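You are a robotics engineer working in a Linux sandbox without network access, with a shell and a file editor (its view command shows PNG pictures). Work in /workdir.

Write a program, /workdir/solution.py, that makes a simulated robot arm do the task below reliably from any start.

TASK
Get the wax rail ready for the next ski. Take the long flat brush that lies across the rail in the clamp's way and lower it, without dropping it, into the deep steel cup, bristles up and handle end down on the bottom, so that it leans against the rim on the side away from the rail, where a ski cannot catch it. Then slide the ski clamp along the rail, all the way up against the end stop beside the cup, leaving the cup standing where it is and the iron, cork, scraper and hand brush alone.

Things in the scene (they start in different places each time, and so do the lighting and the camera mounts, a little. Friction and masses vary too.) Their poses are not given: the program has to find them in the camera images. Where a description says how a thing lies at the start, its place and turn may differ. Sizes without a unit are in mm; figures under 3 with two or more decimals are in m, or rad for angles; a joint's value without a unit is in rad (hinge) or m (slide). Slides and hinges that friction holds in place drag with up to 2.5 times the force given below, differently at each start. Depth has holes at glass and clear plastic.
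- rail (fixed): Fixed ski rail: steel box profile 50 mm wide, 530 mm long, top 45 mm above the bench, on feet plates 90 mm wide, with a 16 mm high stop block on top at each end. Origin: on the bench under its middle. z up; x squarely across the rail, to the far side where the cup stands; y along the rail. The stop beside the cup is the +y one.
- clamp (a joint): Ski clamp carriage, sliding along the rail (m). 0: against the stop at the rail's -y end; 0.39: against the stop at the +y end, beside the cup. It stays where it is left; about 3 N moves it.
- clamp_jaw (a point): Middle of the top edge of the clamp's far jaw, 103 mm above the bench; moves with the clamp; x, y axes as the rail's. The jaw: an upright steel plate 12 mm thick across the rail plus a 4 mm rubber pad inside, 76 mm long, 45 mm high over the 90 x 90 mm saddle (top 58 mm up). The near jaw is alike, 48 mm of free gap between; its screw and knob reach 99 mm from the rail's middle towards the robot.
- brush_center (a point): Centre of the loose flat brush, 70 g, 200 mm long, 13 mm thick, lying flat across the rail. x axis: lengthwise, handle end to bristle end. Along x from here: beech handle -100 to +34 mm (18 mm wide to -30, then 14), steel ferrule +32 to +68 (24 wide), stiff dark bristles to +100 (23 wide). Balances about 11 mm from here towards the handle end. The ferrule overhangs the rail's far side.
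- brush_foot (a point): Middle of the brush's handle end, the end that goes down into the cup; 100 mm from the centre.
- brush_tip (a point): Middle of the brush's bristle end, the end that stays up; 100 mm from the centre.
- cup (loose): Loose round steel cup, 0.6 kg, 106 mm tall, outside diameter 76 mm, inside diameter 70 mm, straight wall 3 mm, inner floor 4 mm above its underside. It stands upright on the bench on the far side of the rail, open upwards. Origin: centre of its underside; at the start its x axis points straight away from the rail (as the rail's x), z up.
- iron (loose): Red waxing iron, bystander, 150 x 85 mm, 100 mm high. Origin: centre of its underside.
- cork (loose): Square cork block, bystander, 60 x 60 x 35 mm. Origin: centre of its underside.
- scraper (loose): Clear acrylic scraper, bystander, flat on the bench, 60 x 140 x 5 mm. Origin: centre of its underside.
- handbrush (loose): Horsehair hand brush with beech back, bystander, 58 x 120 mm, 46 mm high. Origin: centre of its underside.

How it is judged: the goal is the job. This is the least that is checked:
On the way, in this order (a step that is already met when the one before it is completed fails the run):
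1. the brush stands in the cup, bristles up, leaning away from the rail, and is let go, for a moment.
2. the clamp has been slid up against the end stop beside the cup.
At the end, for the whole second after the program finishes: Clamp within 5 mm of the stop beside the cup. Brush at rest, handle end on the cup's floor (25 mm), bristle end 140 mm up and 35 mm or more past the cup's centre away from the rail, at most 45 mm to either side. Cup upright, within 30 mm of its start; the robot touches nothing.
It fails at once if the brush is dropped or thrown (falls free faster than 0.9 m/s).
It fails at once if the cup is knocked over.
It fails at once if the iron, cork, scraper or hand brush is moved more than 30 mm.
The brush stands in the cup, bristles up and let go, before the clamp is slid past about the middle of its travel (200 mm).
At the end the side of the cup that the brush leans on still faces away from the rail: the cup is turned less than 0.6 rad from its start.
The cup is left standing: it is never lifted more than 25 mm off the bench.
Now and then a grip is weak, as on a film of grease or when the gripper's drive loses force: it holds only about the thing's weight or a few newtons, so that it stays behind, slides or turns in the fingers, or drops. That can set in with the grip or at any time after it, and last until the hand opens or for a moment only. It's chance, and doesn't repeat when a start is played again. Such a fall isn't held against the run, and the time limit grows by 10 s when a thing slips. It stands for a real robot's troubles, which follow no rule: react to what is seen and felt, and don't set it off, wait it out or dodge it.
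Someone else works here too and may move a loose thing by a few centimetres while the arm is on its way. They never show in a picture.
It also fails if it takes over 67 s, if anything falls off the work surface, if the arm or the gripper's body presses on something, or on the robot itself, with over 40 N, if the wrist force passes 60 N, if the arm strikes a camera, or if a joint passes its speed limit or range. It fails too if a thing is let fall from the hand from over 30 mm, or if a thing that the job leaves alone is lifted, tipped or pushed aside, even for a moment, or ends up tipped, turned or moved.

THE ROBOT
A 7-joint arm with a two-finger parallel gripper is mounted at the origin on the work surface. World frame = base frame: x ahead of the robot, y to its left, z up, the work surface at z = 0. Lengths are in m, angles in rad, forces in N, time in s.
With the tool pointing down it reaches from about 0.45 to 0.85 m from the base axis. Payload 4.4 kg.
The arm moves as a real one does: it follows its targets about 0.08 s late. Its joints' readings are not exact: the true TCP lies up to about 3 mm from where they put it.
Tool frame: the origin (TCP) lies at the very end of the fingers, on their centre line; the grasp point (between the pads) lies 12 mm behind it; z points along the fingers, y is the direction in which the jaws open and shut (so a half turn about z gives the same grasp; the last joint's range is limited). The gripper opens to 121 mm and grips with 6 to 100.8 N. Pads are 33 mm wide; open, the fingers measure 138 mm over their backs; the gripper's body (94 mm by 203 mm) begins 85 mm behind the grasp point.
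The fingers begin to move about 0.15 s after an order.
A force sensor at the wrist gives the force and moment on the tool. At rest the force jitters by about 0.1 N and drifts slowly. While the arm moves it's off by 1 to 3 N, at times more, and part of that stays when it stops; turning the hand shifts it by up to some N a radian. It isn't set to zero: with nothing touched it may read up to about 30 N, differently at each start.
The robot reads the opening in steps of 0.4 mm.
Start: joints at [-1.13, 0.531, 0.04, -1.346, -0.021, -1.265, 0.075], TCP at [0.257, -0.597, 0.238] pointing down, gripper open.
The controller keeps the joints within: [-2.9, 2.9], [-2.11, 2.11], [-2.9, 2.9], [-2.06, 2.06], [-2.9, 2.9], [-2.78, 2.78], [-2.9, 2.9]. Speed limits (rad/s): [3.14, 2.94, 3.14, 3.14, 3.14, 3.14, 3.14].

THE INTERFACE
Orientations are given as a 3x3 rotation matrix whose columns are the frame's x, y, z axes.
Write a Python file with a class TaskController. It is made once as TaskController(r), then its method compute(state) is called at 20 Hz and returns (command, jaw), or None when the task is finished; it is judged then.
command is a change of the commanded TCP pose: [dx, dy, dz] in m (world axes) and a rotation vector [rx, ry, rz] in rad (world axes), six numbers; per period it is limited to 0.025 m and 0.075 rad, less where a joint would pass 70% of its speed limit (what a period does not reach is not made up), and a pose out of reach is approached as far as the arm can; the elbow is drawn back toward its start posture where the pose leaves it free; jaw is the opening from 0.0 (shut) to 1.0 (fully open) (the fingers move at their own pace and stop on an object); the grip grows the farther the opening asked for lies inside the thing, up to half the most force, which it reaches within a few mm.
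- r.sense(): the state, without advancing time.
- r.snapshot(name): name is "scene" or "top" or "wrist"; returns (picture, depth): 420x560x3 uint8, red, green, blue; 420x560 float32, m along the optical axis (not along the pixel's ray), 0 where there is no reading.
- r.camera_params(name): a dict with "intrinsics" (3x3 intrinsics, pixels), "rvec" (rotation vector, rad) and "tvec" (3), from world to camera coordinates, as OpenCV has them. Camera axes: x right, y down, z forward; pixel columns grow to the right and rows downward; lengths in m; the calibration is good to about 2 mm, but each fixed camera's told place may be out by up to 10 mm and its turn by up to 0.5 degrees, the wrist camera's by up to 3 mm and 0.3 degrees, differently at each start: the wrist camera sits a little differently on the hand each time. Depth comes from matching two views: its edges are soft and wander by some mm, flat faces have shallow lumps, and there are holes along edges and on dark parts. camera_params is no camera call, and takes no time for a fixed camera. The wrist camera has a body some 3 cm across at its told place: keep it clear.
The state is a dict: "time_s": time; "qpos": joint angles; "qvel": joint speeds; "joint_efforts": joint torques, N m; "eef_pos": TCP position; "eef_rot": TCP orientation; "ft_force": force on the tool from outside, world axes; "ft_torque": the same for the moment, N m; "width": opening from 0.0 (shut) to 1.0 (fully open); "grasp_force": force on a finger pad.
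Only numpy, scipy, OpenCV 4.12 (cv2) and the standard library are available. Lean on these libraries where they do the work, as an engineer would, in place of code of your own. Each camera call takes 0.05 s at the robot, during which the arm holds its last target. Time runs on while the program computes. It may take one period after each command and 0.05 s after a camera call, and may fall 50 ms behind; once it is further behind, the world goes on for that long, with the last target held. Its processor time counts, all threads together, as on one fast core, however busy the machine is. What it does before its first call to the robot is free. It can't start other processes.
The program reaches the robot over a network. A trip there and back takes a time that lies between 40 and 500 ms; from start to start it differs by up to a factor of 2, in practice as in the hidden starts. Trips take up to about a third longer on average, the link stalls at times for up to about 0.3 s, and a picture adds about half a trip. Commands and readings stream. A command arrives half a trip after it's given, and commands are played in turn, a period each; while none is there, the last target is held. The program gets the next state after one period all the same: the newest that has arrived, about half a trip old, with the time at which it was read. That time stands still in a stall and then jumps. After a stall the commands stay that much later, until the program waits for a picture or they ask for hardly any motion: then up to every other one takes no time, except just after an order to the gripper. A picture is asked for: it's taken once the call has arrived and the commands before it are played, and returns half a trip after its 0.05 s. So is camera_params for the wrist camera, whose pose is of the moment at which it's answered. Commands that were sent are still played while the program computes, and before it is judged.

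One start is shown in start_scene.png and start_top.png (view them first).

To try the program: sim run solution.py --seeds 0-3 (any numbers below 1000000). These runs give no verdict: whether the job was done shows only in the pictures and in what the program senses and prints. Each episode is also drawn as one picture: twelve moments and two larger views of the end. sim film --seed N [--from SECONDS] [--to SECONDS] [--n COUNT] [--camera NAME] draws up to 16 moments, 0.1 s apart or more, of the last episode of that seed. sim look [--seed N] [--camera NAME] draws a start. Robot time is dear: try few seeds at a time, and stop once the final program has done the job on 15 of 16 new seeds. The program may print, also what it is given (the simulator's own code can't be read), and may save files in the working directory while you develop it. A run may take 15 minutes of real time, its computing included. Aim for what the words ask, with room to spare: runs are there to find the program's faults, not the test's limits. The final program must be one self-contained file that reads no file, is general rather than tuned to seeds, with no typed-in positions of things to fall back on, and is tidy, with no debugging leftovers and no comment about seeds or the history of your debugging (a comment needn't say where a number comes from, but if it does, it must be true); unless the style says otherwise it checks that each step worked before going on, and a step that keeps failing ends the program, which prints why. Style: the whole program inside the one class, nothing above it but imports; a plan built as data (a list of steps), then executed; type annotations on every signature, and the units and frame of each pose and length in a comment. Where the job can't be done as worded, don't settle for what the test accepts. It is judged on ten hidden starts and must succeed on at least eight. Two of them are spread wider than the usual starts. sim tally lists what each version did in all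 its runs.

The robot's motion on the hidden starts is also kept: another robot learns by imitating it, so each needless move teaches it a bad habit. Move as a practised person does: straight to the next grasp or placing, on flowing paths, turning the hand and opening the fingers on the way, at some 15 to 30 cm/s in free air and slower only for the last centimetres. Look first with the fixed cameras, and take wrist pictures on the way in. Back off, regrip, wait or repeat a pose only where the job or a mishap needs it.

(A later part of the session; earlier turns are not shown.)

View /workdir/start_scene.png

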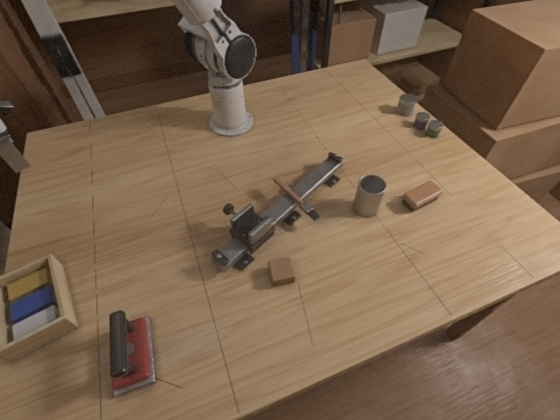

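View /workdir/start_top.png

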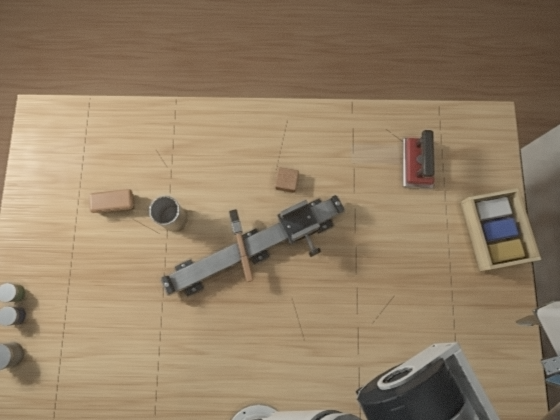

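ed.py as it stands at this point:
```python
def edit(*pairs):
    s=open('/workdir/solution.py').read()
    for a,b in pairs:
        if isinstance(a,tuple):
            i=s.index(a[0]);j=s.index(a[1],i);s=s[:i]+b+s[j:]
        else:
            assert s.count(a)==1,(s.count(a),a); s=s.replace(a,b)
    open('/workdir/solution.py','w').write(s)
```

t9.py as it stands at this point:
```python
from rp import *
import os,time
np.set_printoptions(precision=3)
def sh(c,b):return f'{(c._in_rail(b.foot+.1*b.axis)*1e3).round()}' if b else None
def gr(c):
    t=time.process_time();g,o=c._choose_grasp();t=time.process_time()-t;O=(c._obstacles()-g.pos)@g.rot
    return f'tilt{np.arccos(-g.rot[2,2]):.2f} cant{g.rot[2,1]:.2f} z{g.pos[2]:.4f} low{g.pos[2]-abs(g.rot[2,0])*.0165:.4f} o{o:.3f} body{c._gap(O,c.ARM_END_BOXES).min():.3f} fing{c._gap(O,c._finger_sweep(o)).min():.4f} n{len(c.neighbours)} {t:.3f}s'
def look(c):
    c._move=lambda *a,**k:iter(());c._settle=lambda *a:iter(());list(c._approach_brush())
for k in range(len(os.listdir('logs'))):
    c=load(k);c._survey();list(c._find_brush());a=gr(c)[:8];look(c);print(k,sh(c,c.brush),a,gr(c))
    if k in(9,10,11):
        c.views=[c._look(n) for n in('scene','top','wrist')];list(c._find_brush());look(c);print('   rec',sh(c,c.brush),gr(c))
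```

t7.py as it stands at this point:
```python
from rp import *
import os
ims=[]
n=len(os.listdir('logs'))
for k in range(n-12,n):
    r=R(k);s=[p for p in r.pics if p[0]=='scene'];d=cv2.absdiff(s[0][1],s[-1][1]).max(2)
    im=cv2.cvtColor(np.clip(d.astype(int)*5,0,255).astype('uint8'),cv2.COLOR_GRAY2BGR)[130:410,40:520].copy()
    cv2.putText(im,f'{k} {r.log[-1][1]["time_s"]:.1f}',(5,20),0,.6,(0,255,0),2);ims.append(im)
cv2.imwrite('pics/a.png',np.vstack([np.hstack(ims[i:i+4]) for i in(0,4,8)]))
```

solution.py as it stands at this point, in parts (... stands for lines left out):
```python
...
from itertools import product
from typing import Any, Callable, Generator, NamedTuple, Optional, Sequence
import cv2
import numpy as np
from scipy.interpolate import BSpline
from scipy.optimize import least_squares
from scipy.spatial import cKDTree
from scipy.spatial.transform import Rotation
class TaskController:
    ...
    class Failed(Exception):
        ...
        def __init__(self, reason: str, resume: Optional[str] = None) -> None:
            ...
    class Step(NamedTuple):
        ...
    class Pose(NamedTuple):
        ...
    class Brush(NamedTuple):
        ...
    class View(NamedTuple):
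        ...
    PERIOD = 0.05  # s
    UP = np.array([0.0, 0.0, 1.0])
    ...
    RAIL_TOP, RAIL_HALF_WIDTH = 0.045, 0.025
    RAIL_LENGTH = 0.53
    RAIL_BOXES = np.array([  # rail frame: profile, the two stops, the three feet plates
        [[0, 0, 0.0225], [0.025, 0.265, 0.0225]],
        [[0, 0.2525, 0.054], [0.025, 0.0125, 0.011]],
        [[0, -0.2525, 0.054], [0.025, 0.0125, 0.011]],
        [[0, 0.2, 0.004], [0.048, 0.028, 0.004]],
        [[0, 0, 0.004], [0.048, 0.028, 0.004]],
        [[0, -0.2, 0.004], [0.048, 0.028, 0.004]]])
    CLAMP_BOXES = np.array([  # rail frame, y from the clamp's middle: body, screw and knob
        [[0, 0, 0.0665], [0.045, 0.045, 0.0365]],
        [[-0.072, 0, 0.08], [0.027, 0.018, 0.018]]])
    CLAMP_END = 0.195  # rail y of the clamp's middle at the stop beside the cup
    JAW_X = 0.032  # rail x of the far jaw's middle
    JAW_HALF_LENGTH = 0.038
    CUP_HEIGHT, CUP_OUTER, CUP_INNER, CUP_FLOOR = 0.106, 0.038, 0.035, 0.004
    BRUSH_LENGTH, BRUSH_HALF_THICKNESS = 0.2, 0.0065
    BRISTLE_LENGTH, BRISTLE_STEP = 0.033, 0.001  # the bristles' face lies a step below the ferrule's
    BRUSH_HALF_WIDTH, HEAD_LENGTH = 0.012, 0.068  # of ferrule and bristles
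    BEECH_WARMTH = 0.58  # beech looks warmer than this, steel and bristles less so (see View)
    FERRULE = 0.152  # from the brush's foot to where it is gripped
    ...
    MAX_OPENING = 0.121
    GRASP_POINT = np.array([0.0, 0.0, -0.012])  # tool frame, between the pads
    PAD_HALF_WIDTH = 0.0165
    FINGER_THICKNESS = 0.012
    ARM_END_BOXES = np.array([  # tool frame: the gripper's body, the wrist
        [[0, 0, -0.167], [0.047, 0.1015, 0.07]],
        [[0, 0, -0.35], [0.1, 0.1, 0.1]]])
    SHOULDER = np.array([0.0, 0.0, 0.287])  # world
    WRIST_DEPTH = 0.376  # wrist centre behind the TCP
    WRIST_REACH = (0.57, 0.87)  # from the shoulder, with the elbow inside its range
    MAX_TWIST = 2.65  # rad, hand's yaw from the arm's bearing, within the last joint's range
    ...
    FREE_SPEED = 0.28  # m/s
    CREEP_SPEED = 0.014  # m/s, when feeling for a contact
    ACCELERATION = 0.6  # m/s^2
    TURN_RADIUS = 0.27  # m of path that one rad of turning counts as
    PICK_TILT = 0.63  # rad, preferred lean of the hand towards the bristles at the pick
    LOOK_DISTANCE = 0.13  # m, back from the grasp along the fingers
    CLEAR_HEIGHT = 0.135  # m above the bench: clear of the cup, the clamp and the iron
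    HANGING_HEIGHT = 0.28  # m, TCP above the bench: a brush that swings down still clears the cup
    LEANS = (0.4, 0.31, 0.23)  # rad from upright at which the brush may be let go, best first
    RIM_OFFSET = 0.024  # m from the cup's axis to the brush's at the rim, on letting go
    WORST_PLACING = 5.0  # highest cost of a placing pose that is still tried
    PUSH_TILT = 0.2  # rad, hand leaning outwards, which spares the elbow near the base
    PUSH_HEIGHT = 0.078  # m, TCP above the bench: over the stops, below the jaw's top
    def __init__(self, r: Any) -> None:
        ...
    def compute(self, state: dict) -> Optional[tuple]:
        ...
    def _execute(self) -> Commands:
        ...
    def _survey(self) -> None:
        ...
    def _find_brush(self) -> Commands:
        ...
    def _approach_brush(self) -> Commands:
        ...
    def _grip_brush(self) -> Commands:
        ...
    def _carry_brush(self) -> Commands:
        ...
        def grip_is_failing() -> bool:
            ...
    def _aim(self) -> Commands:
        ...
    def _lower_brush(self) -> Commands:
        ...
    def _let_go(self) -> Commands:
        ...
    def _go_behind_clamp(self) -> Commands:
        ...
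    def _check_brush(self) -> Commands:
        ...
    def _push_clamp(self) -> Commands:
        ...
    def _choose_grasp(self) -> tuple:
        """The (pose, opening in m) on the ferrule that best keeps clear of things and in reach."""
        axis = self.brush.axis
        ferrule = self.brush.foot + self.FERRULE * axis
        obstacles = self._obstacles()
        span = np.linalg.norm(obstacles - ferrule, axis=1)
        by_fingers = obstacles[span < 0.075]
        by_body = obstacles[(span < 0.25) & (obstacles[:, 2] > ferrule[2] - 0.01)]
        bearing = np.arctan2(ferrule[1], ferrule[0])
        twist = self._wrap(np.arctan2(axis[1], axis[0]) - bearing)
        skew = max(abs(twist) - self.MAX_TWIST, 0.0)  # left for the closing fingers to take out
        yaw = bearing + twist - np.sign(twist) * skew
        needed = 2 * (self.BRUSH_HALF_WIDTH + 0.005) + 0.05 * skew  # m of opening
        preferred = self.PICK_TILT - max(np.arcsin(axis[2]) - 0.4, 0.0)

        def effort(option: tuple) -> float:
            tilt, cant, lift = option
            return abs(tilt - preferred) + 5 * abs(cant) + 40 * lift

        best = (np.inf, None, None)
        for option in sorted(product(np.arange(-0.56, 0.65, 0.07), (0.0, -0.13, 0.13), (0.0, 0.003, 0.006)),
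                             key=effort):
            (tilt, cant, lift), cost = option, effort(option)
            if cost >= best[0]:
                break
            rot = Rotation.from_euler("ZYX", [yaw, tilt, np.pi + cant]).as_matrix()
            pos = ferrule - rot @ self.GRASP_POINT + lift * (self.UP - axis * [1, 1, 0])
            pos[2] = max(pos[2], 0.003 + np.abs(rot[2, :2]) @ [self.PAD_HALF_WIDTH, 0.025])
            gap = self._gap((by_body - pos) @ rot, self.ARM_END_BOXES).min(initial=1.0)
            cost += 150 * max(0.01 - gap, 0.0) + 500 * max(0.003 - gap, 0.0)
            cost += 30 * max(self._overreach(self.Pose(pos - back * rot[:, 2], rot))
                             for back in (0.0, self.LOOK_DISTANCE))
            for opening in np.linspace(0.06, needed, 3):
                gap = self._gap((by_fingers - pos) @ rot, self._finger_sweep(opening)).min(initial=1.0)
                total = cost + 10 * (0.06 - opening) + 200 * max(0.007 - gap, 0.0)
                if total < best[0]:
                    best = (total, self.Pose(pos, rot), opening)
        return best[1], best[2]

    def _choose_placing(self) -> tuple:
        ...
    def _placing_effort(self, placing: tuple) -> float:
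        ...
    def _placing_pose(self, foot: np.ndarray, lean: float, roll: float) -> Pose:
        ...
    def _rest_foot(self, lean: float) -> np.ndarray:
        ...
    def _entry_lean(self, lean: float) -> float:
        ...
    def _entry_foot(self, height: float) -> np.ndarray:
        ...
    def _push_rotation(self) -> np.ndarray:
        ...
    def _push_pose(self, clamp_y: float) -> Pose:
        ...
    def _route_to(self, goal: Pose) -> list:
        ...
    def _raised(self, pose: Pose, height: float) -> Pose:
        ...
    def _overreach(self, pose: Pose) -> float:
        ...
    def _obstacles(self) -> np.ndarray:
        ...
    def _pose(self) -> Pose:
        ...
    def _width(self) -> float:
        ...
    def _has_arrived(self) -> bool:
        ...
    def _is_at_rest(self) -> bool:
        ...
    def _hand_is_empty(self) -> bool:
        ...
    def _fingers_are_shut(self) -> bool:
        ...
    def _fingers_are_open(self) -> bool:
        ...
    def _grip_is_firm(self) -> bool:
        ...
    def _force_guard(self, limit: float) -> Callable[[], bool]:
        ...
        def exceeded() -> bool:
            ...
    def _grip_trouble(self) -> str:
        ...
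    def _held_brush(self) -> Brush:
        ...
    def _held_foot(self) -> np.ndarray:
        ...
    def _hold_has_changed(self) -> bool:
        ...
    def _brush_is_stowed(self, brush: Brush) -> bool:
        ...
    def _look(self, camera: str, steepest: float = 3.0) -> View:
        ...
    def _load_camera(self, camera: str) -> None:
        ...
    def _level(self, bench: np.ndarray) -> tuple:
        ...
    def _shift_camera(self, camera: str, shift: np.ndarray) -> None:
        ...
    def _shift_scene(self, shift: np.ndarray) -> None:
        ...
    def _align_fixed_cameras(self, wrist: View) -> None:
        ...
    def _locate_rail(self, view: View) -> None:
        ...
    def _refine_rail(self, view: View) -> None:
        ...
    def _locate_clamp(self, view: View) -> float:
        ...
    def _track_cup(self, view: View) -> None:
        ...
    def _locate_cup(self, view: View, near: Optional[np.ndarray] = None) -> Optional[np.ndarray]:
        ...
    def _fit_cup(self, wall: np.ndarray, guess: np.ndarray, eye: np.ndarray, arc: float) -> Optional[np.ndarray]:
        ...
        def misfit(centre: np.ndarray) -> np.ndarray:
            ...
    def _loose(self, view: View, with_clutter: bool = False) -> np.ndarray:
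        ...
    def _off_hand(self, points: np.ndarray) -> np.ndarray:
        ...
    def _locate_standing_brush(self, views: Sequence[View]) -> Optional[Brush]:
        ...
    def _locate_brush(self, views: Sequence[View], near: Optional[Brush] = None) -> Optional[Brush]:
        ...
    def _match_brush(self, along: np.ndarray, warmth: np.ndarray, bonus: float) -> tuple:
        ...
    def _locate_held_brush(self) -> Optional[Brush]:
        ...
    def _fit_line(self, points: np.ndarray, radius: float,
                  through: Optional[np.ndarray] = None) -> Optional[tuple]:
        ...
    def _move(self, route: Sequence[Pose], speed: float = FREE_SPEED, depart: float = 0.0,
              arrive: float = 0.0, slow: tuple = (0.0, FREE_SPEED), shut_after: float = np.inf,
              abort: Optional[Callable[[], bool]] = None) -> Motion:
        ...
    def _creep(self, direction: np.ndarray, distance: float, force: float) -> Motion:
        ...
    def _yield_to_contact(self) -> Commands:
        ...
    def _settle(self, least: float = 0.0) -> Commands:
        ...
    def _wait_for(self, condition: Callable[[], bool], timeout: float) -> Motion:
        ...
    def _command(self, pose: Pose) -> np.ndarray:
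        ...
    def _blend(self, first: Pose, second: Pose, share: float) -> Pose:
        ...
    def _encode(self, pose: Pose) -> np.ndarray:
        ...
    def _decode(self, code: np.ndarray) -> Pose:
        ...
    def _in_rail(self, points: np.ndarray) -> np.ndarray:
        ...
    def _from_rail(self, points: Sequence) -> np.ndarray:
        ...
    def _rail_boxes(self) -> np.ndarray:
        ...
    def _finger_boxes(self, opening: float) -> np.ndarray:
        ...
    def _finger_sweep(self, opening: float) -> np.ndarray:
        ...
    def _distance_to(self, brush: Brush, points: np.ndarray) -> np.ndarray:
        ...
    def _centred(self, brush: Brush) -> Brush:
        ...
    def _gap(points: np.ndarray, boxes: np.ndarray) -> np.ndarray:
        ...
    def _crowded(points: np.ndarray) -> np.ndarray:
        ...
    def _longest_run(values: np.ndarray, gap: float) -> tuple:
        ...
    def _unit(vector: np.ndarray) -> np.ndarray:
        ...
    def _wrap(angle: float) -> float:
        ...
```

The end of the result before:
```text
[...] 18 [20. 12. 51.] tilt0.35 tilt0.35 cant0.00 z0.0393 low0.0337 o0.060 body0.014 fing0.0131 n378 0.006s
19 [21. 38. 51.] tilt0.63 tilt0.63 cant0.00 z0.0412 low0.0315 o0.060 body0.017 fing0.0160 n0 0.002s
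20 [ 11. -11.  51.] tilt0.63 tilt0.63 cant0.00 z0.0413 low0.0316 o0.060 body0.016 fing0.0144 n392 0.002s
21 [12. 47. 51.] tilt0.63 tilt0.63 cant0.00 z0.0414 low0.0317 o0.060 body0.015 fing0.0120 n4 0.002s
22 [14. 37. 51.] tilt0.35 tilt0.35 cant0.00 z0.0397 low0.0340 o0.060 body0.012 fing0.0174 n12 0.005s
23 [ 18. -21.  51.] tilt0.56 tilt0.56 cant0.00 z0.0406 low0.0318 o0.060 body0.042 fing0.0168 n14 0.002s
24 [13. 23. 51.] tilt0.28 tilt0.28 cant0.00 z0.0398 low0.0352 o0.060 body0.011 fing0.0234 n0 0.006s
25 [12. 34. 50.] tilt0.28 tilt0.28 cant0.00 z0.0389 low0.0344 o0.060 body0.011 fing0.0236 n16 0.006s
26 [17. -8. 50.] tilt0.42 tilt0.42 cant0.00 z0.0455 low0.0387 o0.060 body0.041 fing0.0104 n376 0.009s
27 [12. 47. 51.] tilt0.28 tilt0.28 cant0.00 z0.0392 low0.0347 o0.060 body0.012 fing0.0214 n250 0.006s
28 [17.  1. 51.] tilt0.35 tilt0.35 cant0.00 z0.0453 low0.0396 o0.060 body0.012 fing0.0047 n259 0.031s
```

```bash
cd /workdir; export OMP_NUM_THREADS=1 OPENBLAS_NUM_THREADS=1; python3 - <<'E'
from ed import edit
edit(
('''        for option in sorted(product(np.arange(-0.56, 0.65, 0.07), (0.0, -0.13, 0.13), (0.0, 0.003, 0.006)),
                             key=effort):''','''        tilts = np.arange(-0.56, 0.65, 0.07)  # rad, of the hand towards the bristles
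        cants = (0.0, -0.13, 0.13)  # rad, of the hand sideways
        lifts = (0.0, 0.003, 0.006, 0.009)  # m, up and towards the handle, off what lies below the head
        for option in sorted(product(tilts, cants, lifts), key=effort):'''),
("lift * (self.UP - axis * [1, 1, 0])","lift * (self.UP - axis * [0.7, 0.7, 0])"),
)
E
python3 t9.py | tail -3; cat solution.py devtail.py > dev.py; sim run dev.py --seeds 30; sim tally | tail -2
python3 - <<'E'
import pickle,os,numpy as np,cv2
log,_,_=pickle.load(open(f'logs/{len(os.listdir("logs"))-1:03d}.pkl','rb'))
t=np.array([l[1]['time_s'] for l in log]);P=np.array([l[1]['eef_pos'] for l in log]);m=np.r_[True,np.diff(t)>.02];t=t[m];P=P[m];v=np.linalg.norm(np.diff(P,axis=0),axis=1)/np.diff(t)
im=np.full((400,1500,3),255,'uint8')
for y in(.1,.2,.3):im[int(390-y*1000)]=200
cv2.polylines(im,[np.c_[t[1:]*80,390-v*1000].astype('i4')],False,(255,0,0));cv2.polylines(im,[np.c_[t*80,390-P[:,2]*1000].astype('i4')],False,(0,0,255));cv2.imwrite('pics/a.png',im)
E
```

View /workdir/pics/a.png

```bash
cd /workdir; sed -n 1,520p solution.py
```

```text
26 [17. -8. 50.] tilt0.42 tilt0.42 cant0.00 z0.0455 low0.0387 o0.060 body0.042 fing0.0087 n376 0.011s
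27 [12. 47. 51.] tilt0.28 tilt0.28 cant0.00 z0.0392 low0.0347 o0.060 body0.012 fing0.0214 n250 0.007s
28 [17.  1. 51.] tilt0.35 tilt0.42 cant0.00 z0.0486 low0.0419 o0.060 body0.011 fing0.0069 n259 0.016s
seed 30: ran (18.21 s, 0.07 s of it while the program computed)
  peaks (forces smoothed over 0.04 s; joint_speed as a share of its limit): {'wrist_N': 15.72, 'joint_speed': 0.53}
  printed:
      [0.3] survey F0.0 rail [ 0.559 -0.091] yaw 0.16 clamp -0.133 cup [165.3 134.7   0. ]
      [0.3] find brush F0.0 c [18.3  3.2 48.4] ax [ 0.999 -0.055  0.   ] cup [165.3 134.7   0. ] al False o [ 0.559 -0.091]
      [3.6] approach brush F2.2 c [18.   1.7 50.4] ax [ 0.998 -0.06   0.   ] cup [164.9 131.9   0. ] al True o [ 0.557 -0.087]
      [5.2] grip brush F1.9 w 0.0236 gf 50 Brush(foot=array([-0.129,  0.   ,  0.056]), axis=array([ 0.913,  0.   , -0.408]))
      [7.2] carry brush F3.2 
         held [-0.1  0.  -0.4] -0.008
      [7.5] aim F0.0 roll 0.5 cup [164.9 132.    0. ] q [-0.5  0.4  0.5 -1.7  0.7 -0.7 -1.2]
         held [-1.2  0.  -2.9] 0.011
      [9.6] lower brush F6.7 foot [144.5 131.1   6.3] meas [144.9 131.2   5.9] f [-0.405 -0.041  5.694]
      [10.0] let go F5.4 
      [12.6] go behind clamp F2.0 
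         stowed True [-28.  -2.   1.] [ 67.   4. 177.] cup [164.4 132.    0. ]
      [12.9] check brush F0.0 
      [16.9] push clamp F16.3 clamp 0.1938 maxy 0.1422
    16.9 s, done: brush in the cup, clamp at the stop.
seed 30 drawn, picture: /workdir/pics/film_40_30.png
1 run
version 15, dev.py: 1 runs, on seeds 30; peak wrist force 16 N, highest fall 0 mm, largest shift of a thing to be left alone 0 mm
The program as it stands hasn't run.
```

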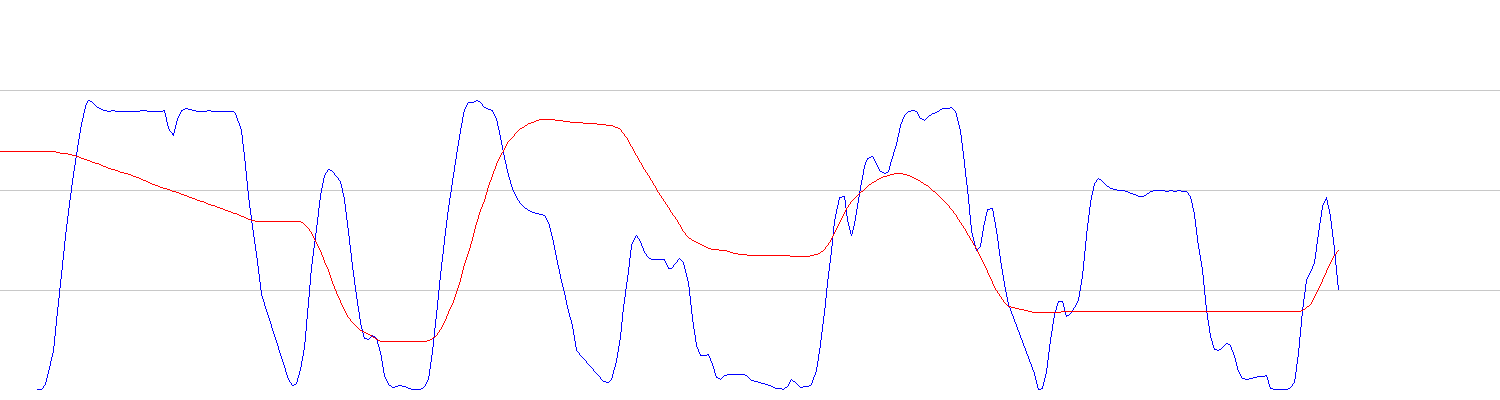

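```text
"""Stand the flat brush in the steel cup, then slide the ski clamp against its end stop."""
from itertools import product
from typing import Any, Callable, Generator, NamedTuple, Optional, Sequence

import cv2
import numpy as np
from scipy.interpolate import BSpline
from scipy.optimize import least_squares
from scipy.spatial import cKDTree
from scipy.spatial.transform import Rotation


class TaskController:
    """Runs a list of steps; each is a generator of commands that checks its own result.

    Units: m, rad, s, N. Positions and directions are in the world frame unless marked:
    rail frame: origin on the bench under the rail's middle, x towards the cup's side, y along it;
    tool frame: origin at the TCP, z along the fingers, y across the jaws, x to the wrist camera.
    """

    Commands = Generator[np.ndarray, None, None]
    Motion = Generator[np.ndarray, None, bool]  # returns True if the motion was not cut short

    class Failed(Exception):
        """A step did not work; `resume` overrides the plan's step to go back to."""

        def __init__(self, reason: str, resume: Optional[str] = None) -> None:
            super().__init__(reason)
            self.resume = resume

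    class Step(NamedTuple):
        name: str
        action: Callable[[], Optional[Generator]]
        resume: str  # the step to go back to when this one fails
        tries: int  # failures of this step that end the program

    class Pose(NamedTuple):
        pos: np.ndarray  # TCP, m, world
        rot: np.ndarray  # columns: the tool's axes in the world

    class Brush(NamedTuple):
        foot: np.ndarray  # middle of the handle end, m; world, or tool frame while held
        axis: np.ndarray  # unit vector from foot to bristle tip, same frame

    class View(NamedTuple):
        points: np.ndarray  # what stands above the bench, N x 3, m, world
        smooth: np.ndarray  # per point: not on a depth edge
        warmth: np.ndarray  # per point: red minus blue, as a share of the bench's
        eye: np.ndarray  # the camera's place, m, world

    PERIOD = 0.05  # s
    UP = np.array([0.0, 0.0, 1.0])

    # Things; lengths in m. A box is (centre, half size).
    RAIL_TOP, RAIL_HALF_WIDTH = 0.045, 0.025
    RAIL_LENGTH = 0.53
    RAIL_BOXES = np.array([  # rail frame: profile, the two stops, the three feet plates
        [[0, 0, 0.0225], [0.025, 0.265, 0.0225]],
        [[0, 0.2525, 0.054], [0.025, 0.0125, 0.011]],
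        [[0, -0.2525, 0.054], [0.025, 0.0125, 0.011]],
        [[0, 0.2, 0.004], [0.048, 0.028, 0.004]],
        [[0, 0, 0.004], [0.048, 0.028, 0.004]],
        [[0, -0.2, 0.004], [0.048, 0.028, 0.004]]])
    CLAMP_BOXES = np.array([  # rail frame, y from the clamp's middle: body, screw and knob
        [[0, 0, 0.0665], [0.045, 0.045, 0.0365]],
        [[-0.072, 0, 0.08], [0.027, 0.018, 0.018]]])
    CLAMP_END = 0.195  # rail y of the clamp's middle at the stop beside the cup
    JAW_X = 0.032  # rail x of the far jaw's middle
    JAW_HALF_LENGTH = 0.038
    CUP_HEIGHT, CUP_OUTER, CUP_INNER, CUP_FLOOR = 0.106, 0.038, 0.035, 0.004
    BRUSH_LENGTH, BRUSH_HALF_THICKNESS = 0.2, 0.0065
    BRISTLE_LENGTH, BRISTLE_STEP = 0.033, 0.001  # the bristles' face lies a step below the ferrule's
    BRUSH_HALF_WIDTH, HEAD_LENGTH = 0.012, 0.068  # of ferrule and bristles
    BEECH_WARMTH = 0.58  # beech looks warmer than this, steel and bristles less so (see View)
    FERRULE = 0.152  # from the brush's foot to where it is gripped

    # Hand and arm; lengths in m.
    MAX_OPENING = 0.121
    GRASP_POINT = np.array([0.0, 0.0, -0.012])  # tool frame, between the pads
    PAD_HALF_WIDTH = 0.0165
    FINGER_THICKNESS = 0.012
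    ARM_END_BOXES = np.array([  # tool frame: the gripper's body, the wrist
        [[0, 0, -0.167], [0.047, 0.1015, 0.07]],
        [[0, 0, -0.35], [0.1, 0.1, 0.1]]])
    SHOULDER = np.array([0.0, 0.0, 0.287])  # world
    WRIST_DEPTH = 0.376  # wrist centre behind the TCP
    WRIST_REACH = (0.57, 0.87)  # from the shoulder, with the elbow inside its range
    MAX_TWIST = 2.65  # rad, hand's yaw from the arm's bearing, within the last joint's range

    # Motion.
    FREE_SPEED = 0.28  # m/s
    CREEP_SPEED = 0.014  # m/s, when feeling for a contact
    ACCELERATION = 0.6  # m/s^2
    TURN_RADIUS = 0.27  # m of path that one rad of turning counts as
    PICK_TILT = 0.63  # rad, preferred lean of the hand towards the bristles at the pick
    LOOK_DISTANCE = 0.13  # m, back from the grasp along the fingers
    CLEAR_HEIGHT = 0.135  # m above the bench: clear of the cup, the clamp and the iron
    HANGING_HEIGHT = 0.28  # m, TCP above the bench: a brush that swings down still clears the cup
    LEANS = (0.4, 0.31, 0.23)  # rad from upright at which the brush may be let go, best first
    RIM_OFFSET = 0.024  # m from the cup's axis to the brush's at the rim, on letting go
    WORST_PLACING = 5.0  # highest cost of a placing pose that is still tried
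    PUSH_TILT = 0.2  # rad, hand leaning outwards, which spares the elbow near the base
    PUSH_HEIGHT = 0.078  # m, TCP above the bench: over the stops, below the jaw's top

    def __init__(self, r: Any) -> None:
        self.robot = r
        self.rng = np.random.default_rng(0)
        self.state: dict = {}
        self.target = self.Pose(np.zeros(3), np.eye(3))  # the commanded pose
        self.opening = self.MAX_OPENING  # m, commanded
        self.rays: dict = {}  # per camera: pixel rays at unit depth, camera frame
        self.mounts: dict = {}  # per camera: (rotation, place); the wrist's in the tool frame
        self.views: list = []  # fixed-camera views not yet searched for the brush
        self.aligned = False  # the fixed cameras have been matched to the wrist camera
        self.rail_origin, self.rail_axes = np.zeros(3), np.eye(3)  # rail frame in the world
        self.clamp_y = 0.0  # m, rail frame, the clamp's middle
        self.cup = np.zeros(3)  # m, world, centre of the underside
        self.clutter = np.zeros((0, 3))  # m, world, points on the things to leave alone
        self.neighbours = np.zeros((0, 3))  # m, world, those near the brush as the wrist camera has them
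        self.brush: Optional[TaskController.Brush] = None  # world, while it lies free
        self.hold: Optional[TaskController.Brush] = None  # tool frame, while it is held
        self.lean, self.roll = 0.0, 0.0  # rad, for placing: see _placing_pose
        self.slipped = False  # the brush has moved in the fingers since it was gripped
        self.plan = [
            self.Step("survey", self._survey, "survey", 3),
            self.Step("find brush", self._find_brush, "find brush", 4),
            self.Step("approach brush", self._approach_brush, "find brush", 4),
            self.Step("grip brush", self._grip_brush, "approach brush", 5),
            self.Step("carry brush", self._carry_brush, "find brush", 4),
            self.Step("aim", self._aim, "carry brush", 6),
            self.Step("lower brush", self._lower_brush, "carry brush", 4),
            self.Step("let go", self._let_go, "let go", 2),
            self.Step("go behind clamp", self._go_behind_clamp, "go behind clamp", 3),
            self.Step("check brush", self._check_brush, "find brush", 4),
            self.Step("push clamp", self._push_clamp, "go behind clamp", 3),
        ]
        self.commands = self._execute()

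    def compute(self, state: dict) -> Optional[tuple]:
        self.state = state
        command = next(self.commands, None)
        return None if command is None else (command, self.opening / self.MAX_OPENING)

    def _execute(self) -> Commands:
        self.target = self._pose()
        names = [step.name for step in self.plan]
        failures = dict.fromkeys(names, 0)
        index = 0
        while index < len(self.plan):
            step = self.plan[index]
            try:
                yield from step.action() or ()
                index += 1
            except self.Failed as failure:
                failures[step.name] += 1
                print(f"{self.state['time_s']:.1f} s, {step.name}: {failure}")
                if failures[step.name] >= step.tries:
                    print(f"Giving up: '{step.name}' failed {step.tries} times.")
                    return
                index = names.index(failure.resume or step.resume)
        print(f"{self.state['time_s']:.1f} s, done: brush in the cup, clamp at the stop.")

    # ------------------------------------------------------------------ steps

    def _survey(self) -> None:
        """Find rail, clamp, cup and bystanders with the fixed cameras."""
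        self._load_camera("wrist")
        scene, top = self._look("scene"), self._look("top")
        self._locate_rail(scene)
        cups = [self._locate_cup(view) for view in (scene, top)]
        if any(cup is None for cup in cups) or np.linalg.norm(cups[1] - cups[0]) > 0.04:
            raise self.Failed("the fixed cameras do not both see the cup")
        self.cup, mismatch = cups[0], cups[1] - cups[0]
        self._shift_camera("top", -mismatch)
        self._shift_scene(mismatch / 2)
        self.views = [scene._replace(points=scene.points + mismatch / 2),
                      top._replace(points=top.points - mismatch / 2)]
        points = np.vstack([view.points[self._loose(view, with_clutter=True)] for view in self.views])
        local = self._in_rail(points)
        across_rail = (np.abs(local[:, 0]) < 0.135) & (np.abs(local[:, 1]) < 0.2)
        points = points[~(across_rail & (local[:, 2] > 0.04)) & (local[:, 2] > 0.012)]
        self.clutter = points[self._crowded(points)]

    def _find_brush(self) -> Commands:
        """Find the brush wherever it lies; after a mishap, with the hand raised out of the way."""
        if not self.views:
            self.opening, self.hold = 0.06, None
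            raised = self.target.pos.copy()
            raised[2] = max(raised[2], 0.24)
            yield from self._move([self.Pose(raised, self.target.rot)])
            yield from self._settle(0.4)
            self.views = [self._look("scene"), self._look("top"), self._look("wrist")]
            self._track_cup(self.views[0])
        views, self.views = self.views, []
        self.brush = self._locate_standing_brush(views) or self._locate_brush(views)
        if self.brush is None or self.brush.axis[2] < -0.7:
            aside = self._from_rail([0.05, -0.3, 0.26])
            yield from self._move([self.Pose(aside, self._push_rotation())])
            raise self.Failed("the brush is not in sight, or stands handle up")
        if self._brush_is_stowed(self.brush):
            raise self.Failed("the brush already stands in the cup", "go behind clamp")

    def _approach_brush(self) -> Commands:
        """Go to a hand's breadth from the grasp and measure the brush with the wrist camera."""
        grasp, opening = self._choose_grasp()
        self.opening = max(opening, 0.06)
        place = grasp.pos - self.LOOK_DISTANCE * grasp.rot[:, 2]
        if not self.aligned:  # keep the cup in the picture
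            along = self.rail_axes[:, 1]
            place = place + along * np.clip((self.cup - place) @ along - 0.175, 0, 0.06)
        yield from self._move(self._route_to(self.Pose(place, grasp.rot)))
        yield from self._settle()
        wrist = self._look("wrist")
        self._track_cup(self._look("scene"))
        if not self.aligned:
            self._align_fixed_cameras(wrist)
            self._refine_rail(wrist)
            self.aligned = True
        expected, standing = self.brush, self.brush.axis[2] > 0.7
        self.brush = self._locate_standing_brush([wrist]) if standing else self._locate_brush([wrist], expected)
        if self.brush is None or self.brush.axis[2] < -0.7:
            raise self.Failed("the wrist camera does not see the brush")
        if self.brush.axis @ expected.axis < 0.7:
            raise self.Failed("the brush lies otherwise than it seemed", "approach brush")
        points = wrist.points[self._loose(wrist, with_clutter=True) & (wrist.points[:, 2] > 0.015)]
        points = points[self._distance_to(self.brush, points) > self.BRUSH_HALF_WIDTH + 0.006]
        self.neighbours = points[self._crowded(points)][::4]

    def _grip_brush(self) -> Commands:
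        """Come down along the fingers and close them on the ferrule."""
        grasp, self.opening = self._choose_grasp()
        lead_in = [self.Pose(grasp.pos - back * grasp.rot[:, 2], grasp.rot) for back in (0.07, 0.03)]
        slow = (0.015, 0.06) if grasp.pos[2] > 0.03 else (0.025, 0.03)  # the bench is near
        reached = yield from self._move(lead_in + [grasp], speed=0.2, slow=slow,
                                        abort=self._force_guard(12.0))
        if not reached:
            yield from self._yield_to_contact()
            raise self.Failed("the fingers met something on the way down")
        self.opening = 0.0
        yield from self._wait_for(self._fingers_are_shut, 1.5)
        yield from self._wait_for(self._grip_is_firm, 0.3)
        pose = self._pose()
        self.hold = self._centred(self.Brush((self.brush.foot - pose.pos) @ pose.rot,
                                             self.brush.axis @ pose.rot))
        self.slipped = False
        trouble = self._grip_trouble()
        if trouble:
            self.opening, self.hold = 0.05, None
            yield from self._wait_for(self._fingers_are_open, 1.0)
            raise self.Failed(trouble)

    def _carry_brush(self) -> Commands:
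        """Lift the brush and turn it bristles up on the way, until its foot is over the cup."""
        start = self.target
        self.lean, self.roll = self._choose_placing()
        goal = self._placing_pose(self._entry_foot(self.CLEAR_HEIGHT), self._entry_lean(self.lean), self.roll)
        halfway = self._raised(self._blend(start, goal, 0.5), self.CLEAR_HEIGHT + 0.01)
        halfway.pos[2] = max(halfway.pos[2], self.HANGING_HEIGHT)
        firm_at = self.state["time_s"]

        def grip_is_failing() -> bool:
            nonlocal firm_at
            if self._grip_is_firm():
                firm_at = self.state["time_s"]
            can_put_back = self.brush is not None and np.linalg.norm(self._pose().pos - start.pos) < 0.07
            return self._hand_is_empty() or (can_put_back and self.state["time_s"] - firm_at > 0.17)

        route = [self._raised(start, self.CLEAR_HEIGHT + 0.01), halfway, goal]
        if (yield from self._move(route, abort=grip_is_failing)):
            self.brush = None
            return
        if not self._hand_is_empty():
            yield from self._settle(0.3)
            if not (yield from self._move([start], speed=0.12, slow=(0.03, 0.05), abort=self._force_guard(7.0))):
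                self.brush = None
                yield from self._yield_to_contact()
                raise self.Failed("the brush cannot be put back; going on", "carry brush")
            yield from self._let_go()
            raise self.Failed("the grip went weak; the brush is put back", "approach brush")
        raise self.Failed("the brush slipped out of the fingers")

    def _aim(self) -> Commands:
        """Check the cup's place and the brush's seat in the fingers just before going in."""
        yield from self._settle()
        self._track_cup(self._look("scene"))
        if self._hold_has_changed():
            raise self.Failed("the brush has moved in the fingers")

    def _lower_brush(self) -> Commands:
        """Lower the foot through the middle of the rim onto the floor, leaning the brush outwards."""
        lean = self._entry_lean(self.lean)
        route = [self._placing_pose(foot, lean, self.roll) for foot in (
            self._entry_foot(self.CLEAR_HEIGHT - 0.005), self._entry_foot(self.CUP_HEIGHT),
            self._rest_foot(self.lean) + 0.005 * self.UP)]
        if not (yield from self._move(route, speed=0.13, slow=(0.012, 0.05), arrive=self.CREEP_SPEED,
                                      abort=self._force_guard(7.0))):
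            yield from self._yield_to_contact()
            if self._held_foot()[2] > 0.02:
                raise self.Failed("the brush met something above the cup's floor")
        else:
            yield from self._creep(-self.UP, 0.016, self.state["ft_force"] @ self.UP + 2.5)
            yield from self._yield_to_contact()
        if lean < self.lean:  # tip it over to the rim about the edge of its foot
            foot = self._held_foot()
            yield from self._move([self._placing_pose(foot + 0.011 * np.sin(angle) * self.UP, angle, self.roll)
                                   for angle in np.linspace(lean, self.lean, 4)[1:]], speed=0.15)
        if self._hold_has_changed() and not self._brush_is_stowed(self._held_brush()):
            raise self.Failed("the brush has moved in the fingers")

    def _let_go(self) -> Commands:
        self.opening, self.hold = 0.055, None
        if not (yield from self._wait_for(self._fingers_are_open, 1.5)):
            raise self.Failed("the fingers do not open")

    def _go_behind_clamp(self) -> Commands:
        """Draw the fingers off the brush and come down, fingers shut, behind the far jaw."""
        start = self.target
        behind = self._push_pose(self.clamp_y - 0.025)
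        away = self._unit(0.6 * (self.UP - start.rot[2, 1] * start.rot[:, 1]) - start.rot[:, 2])
        route = [self.Pose(start.pos + length * away, start.rot) for length in (0.035, 0.075)]
        turned = self._blend(start, behind, 0.7).rot
        halfway = np.append((start.pos[:2] + behind.pos[:2]) / 2, self.CLEAR_HEIGHT + 0.085)
        route += [self.Pose(halfway, turned)]
        route += [self.Pose(behind.pos + height * self.UP, behind.rot) for height in (0.09, 0.04, 0.0)]
        if start.rot[2, 2] > -0.45:  # from a level hand the elbow may fall short: let it catch up aloft
            yield from self._move(route[:-2], shut_after=0.14)
            yield from self._settle()
            route = route[-2:]
        if not (yield from self._move(route, slow=(0.015, 0.1), shut_after=0.14,
                                      abort=self._force_guard(15.0))):
            yield from self._yield_to_contact()
            raise self.Failed("the hand met something on the way")

    def _check_brush(self) -> Commands:
        """With the arm away from the cup, make sure of the brush before the clamp is moved."""
        yield from self._settle()
        self.views = [self._look("scene"), self._look("top")]
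        self._track_cup(self.views[0])
        brush = self._locate_standing_brush(self.views)
        if brush is None or not self._brush_is_stowed(brush):
            raise self.Failed("the brush does not lean in the cup as it should")

    def _push_clamp(self) -> Commands:
        """Push the clamp along the rail until the stop is felt, lift off and check by eye."""
        along = self.rail_axes[:, 1]
        free = self.state["ft_force"] @ -along
        touch, short = self._push_pose(self.clamp_y + 0.003), self._push_pose(self.CLAMP_END - 0.006)
        yield from self._move([touch], speed=0.08, arrive=0.08)
        slid = yield from self._move([short], speed=0.2, depart=0.08, slow=(0.015, 0.05),
                                     arrive=self.CREEP_SPEED, abort=self._force_guard(28.0))
        drag = float(np.clip(self.state["ft_force"] @ -along - free, 4.0, 10.0))
        felt = slid and (yield from self._creep(along, 0.035, free + drag + 5.0))
        yield from self._move([self.Pose(self.target.pos - back * along + up * self.UP, self.target.rot)
                               for back, up in ((0.016, 0.0), (0.026, 0.015), (0.03, 0.065))], speed=0.2)
        self.clamp_y = self._locate_clamp(self._look("scene"))
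        if not (felt or not slid) or abs(self.clamp_y - self.CLAMP_END) > 0.015:
            raise self.Failed("the clamp has not reached the stop")

    # ------------------------------------------------------------------ choosing poses

    def _choose_grasp(self) -> tuple:
        """The (pose, opening in m) on the ferrule that best keeps clear of things and in reach."""
        axis = self.brush.axis
        ferrule = self.brush.foot + self.FERRULE * axis
        obstacles = self._obstacles()
        span = np.linalg.norm(obstacles - ferrule, axis=1)
        by_fingers = obstacles[span < 0.075]
        by_body = obstacles[(span < 0.25) & (obstacles[:, 2] > ferrule[2] - 0.01)]
        bearing = np.arctan2(ferrule[1], ferrule[0])
        twist = self._wrap(np.arctan2(axis[1], axis[0]) - bearing)
        skew = max(abs(twist) - self.MAX_TWIST, 0.0)  # left for the closing fingers to take out
        yaw = bearing + twist - np.sign(twist) * skew
        needed = 2 * (self.BRUSH_HALF_WIDTH + 0.005) + 0.05 * skew  # m of opening
        preferred = self.PICK_TILT - max(np.arcsin(axis[2]) - 0.4, 0.0)

        def effort(option: tuple) -> float:
            tilt, cant, lift = option
            return abs(tilt - preferred) + 5 * abs(cant) + 40 * lift

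        best = (np.inf, None, None)
        tilts = np.arange(-0.56, 0.65, 0.07)  # rad, of the hand towards the bristles
        cants = (0.0, -0.13, 0.13)  # rad, of the hand sideways
        lifts = (0.0, 0.003, 0.006, 0.009)  # m, up and towards the handle, off what lies below the head
        for option in sorted(product(tilts, cants, lifts), key=effort):
            (tilt, cant, lift), cost = option, effort(option)
            if cost >= best[0]:
                break
            rot = Rotation.from_euler("ZYX", [yaw, tilt, np.pi + cant]).as_matrix()
            pos = ferrule - rot @ self.GRASP_POINT + lift * (self.UP - axis * [0.7, 0.7, 0])
            pos[2] = max(pos[2], 0.003 + np.abs(rot[2, :2]) @ [self.PAD_HALF_WIDTH, 0.025])
            gap = self._gap((by_body - pos) @ rot, self.ARM_END_BOXES).min(initial=1.0)
            cost += 150 * max(0.01 - gap, 0.0) + 500 * max(0.003 - gap, 0.0)
            cost += 30 * max(self._overreach(self.Pose(pos - back * rot[:, 2], rot))
                             for back in (0.0, self.LOOK_DISTANCE))
            for opening in np.linspace(0.06, needed, 3):
                gap = self._gap((by_fingers - pos) @ rot, self._finger_sweep(opening)).min(initial=1.0)
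                total = cost + 10 * (0.06 - opening) + 200 * max(0.007 - gap, 0.0)
                if total < best[0]:
                    best = (total, self.Pose(pos, rot), opening)
        return best[1], best[2]

    def _choose_placing(self) -> tuple:
        """(lean, roll) in rad for placing: the most lean and least roll that the arm reaches freely."""
        obstacles = self._obstacles()
        obstacles = obstacles[(obstacles[:, 2] > 0.04) & (np.linalg.norm(obstacles - self.cup, axis=1) < 0.45)]
        best = (self.WORST_PLACING, None)
        for lean, roll in sorted(product(self.LEANS, np.linspace(-2.5, 2.5, 51)), key=self._placing_effort):
            cost = self._placing_effort((lean, roll))
            if cost >= best[0]:
                break
            poses = [self._placing_pose(self._rest_foot(lean), angle, roll)
                     for angle in (self._entry_lean(lean), lean)]
            pos, rot = poses[1]
            twist = abs(self._encode(poses[1])[5] - np.arctan2(pos[1], pos[0]))
            cost += (40 * max(self._overreach(pose) for pose in poses) + 20 * max(twist - self.MAX_TWIST, 0.0)
                     + 8 * max(poses[0].rot[2, 2] + 0.25, 0.0))  # the hand should not point level or up
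            if cost < best[0]:
                cost += 60 * max(0.02 - self._gap((obstacles - pos) @ rot, self.ARM_END_BOXES).min(), 0.0)
            if cost < best[0]:
                best = (cost, (lean, roll))
        if best[1] is None:
            raise self.Failed("the cup cannot be reached with the brush held this way", "carry brush")
        return best[1]

    def _placing_effort(self, placing: tuple) -> float:
        """Cost of a (lean, roll); a positive roll leaves the hand on the clamp's side of the cup."""
        lean, roll = placing
        return 8 * (self.LEANS[0] - lean) + abs(roll) - 0.25 * roll

    def _placing_pose(self, foot: np.ndarray, lean: float, roll: float) -> Pose:
        """The pose that has the held brush's foot at `foot`, leaning away from the rail.

        lean: rad from upright; roll: rad about the brush, from having the jaws' axis along the rail.
        """
        side = np.array([0.0, -1.0, 0.0])
        in_tool = np.column_stack([np.cross(side, self.hold.axis), side, self.hold.axis])
        rot = self.rail_axes @ Rotation.from_euler("YZ", [lean, roll]).as_matrix() @ in_tool.T
        return self.Pose(foot - rot @ self.hold.foot, rot)

    def _rest_foot(self, lean: float) -> np.ndarray:
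        """The foot's place (m, world) on the cup's floor from which `lean` all but meets the rim."""
        outwards = self.RIM_OFFSET - (self.CUP_HEIGHT - self.CUP_FLOOR) * np.tan(lean)
        return self.cup + outwards * self.rail_axes[:, 0] + (self.CUP_FLOOR + 0.003) * self.UP

    def _entry_lean(self, lean: float) -> float:
        """A brush that turns in the fingers can only be relied on to hang straight down."""
        return 0.0 if self.slipped else lean

    def _entry_foot(self, height: float) -> np.ndarray:
        return self.cup + height * self.UP

    def _push_rotation(self) -> np.ndarray:
        return self.rail_axes @ Rotation.from_euler("YX", [self.PUSH_TILT, np.pi]).as_matrix()

    def _push_pose(self, clamp_y: float) -> Pose:
        """The shut fingers' back on the far jaw's end, with the clamp's middle at rail y `clamp_y`."""
        y = clamp_y - self.JAW_HALF_LENGTH - self.FINGER_THICKNESS
        return self.Pose(self._from_rail([self.JAW_X - 0.003, y, self.PUSH_HEIGHT]), self._push_rotation())

    def _route_to(self, goal: Pose) -> list:
        """Straight to `goal`, rising first only if the hand starts among the things."""
        start = self.target
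        if start.pos[2] > self.CLEAR_HEIGHT + 0.06 and goal.pos[2] > self.CLEAR_HEIGHT:
            return [goal]
        if np.linalg.norm(goal.pos - start.pos) < self.LOOK_DISTANCE + 0.03 and goal.pos[2] > start.pos[2]:
            return [goal]
        height = self.CLEAR_HEIGHT + 0.05
        return [self.Pose(np.append(pose.pos[:2], max(pose.pos[2], height)), pose.rot)
                for pose in (start, goal)] + [goal]

    def _raised(self, pose: Pose, height: float) -> Pose:
        """`pose`, lifted if need be to have all of the held brush at least `height` above the bench."""
        ends = self.hold.foot + np.outer([0.0, self.BRUSH_LENGTH], self.hold.axis)
        lowest = (ends @ pose.rot.T + pose.pos)[:, 2].min()
        return self.Pose(pose.pos + max(height - lowest, 0.0) * self.UP, pose.rot)

    def _overreach(self, pose: Pose) -> float:
        """How far (m) the wrist would be outside the range in which the elbow is at ease."""
        span = np.linalg.norm(pose.pos - self.WRIST_DEPTH * pose.rot[:, 2] - self.SHOULDER)
        return max(self.WRIST_REACH[0] - span, span - self.WRIST_REACH[1], 0.0)

    def _obstacles(self) -> np.ndarray:
        """Points (m, world) on the bystanders, the tops of rail and clamp, and the cup's wall."""
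        tops = [np.mgrid[x - dx:x + dx + 1e-4:0.009, y - dy:y + dy + 1e-4:0.009, z + dz:z + dz:1j]
                .reshape(3, -1).T for (x, y, z), (dx, dy, dz) in self._rail_boxes()]
        angle, height = np.mgrid[0:2 * np.pi:28j, 0.02:self.CUP_HEIGHT:5j].reshape(2, -1)
        wall = np.column_stack([self.CUP_OUTER * np.cos(angle), self.CUP_OUTER * np.sin(angle), height])
        return np.vstack([self.clutter[::2], self.neighbours, self._from_rail(np.vstack(tops)), self.cup + wall])

    # ------------------------------------------------------------------ the hand's senses

    def _pose(self) -> Pose:
        return self.Pose(np.array(self.state["eef_pos"]), np.array(self.state["eef_rot"]))

    def _width(self) -> float:
        """The measured opening, m."""
        return self.state["width"] * self.MAX_OPENING

    def _has_arrived(self) -> bool:
        pose = self._pose()
        turn = np.linalg.norm(cv2.Rodrigues(pose.rot @ self.target.rot.T)[0])
        return bool(max(np.linalg.norm(pose.pos - self.target.pos), self.TURN_RADIUS * turn) < 0.006)

    def _is_at_rest(self) -> bool:
        return bool(np.abs(self.state["qvel"]).max() < 0.1)

    def _hand_is_empty(self) -> bool:
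        return self._width() < 0.008

    def _fingers_are_shut(self) -> bool:
        return self._hand_is_empty() or (self._width() < 0.032 and self.state["grasp_force"] > 1.0)

    def _fingers_are_open(self) -> bool:
        return self._width() > 0.04

    def _grip_is_firm(self) -> bool:
        return self.state["grasp_force"] > 30.0

    def _force_guard(self, limit: float) -> Callable[[], bool]:
        """A test for the wrist force having changed by more than `limit` (N) from now."""
```

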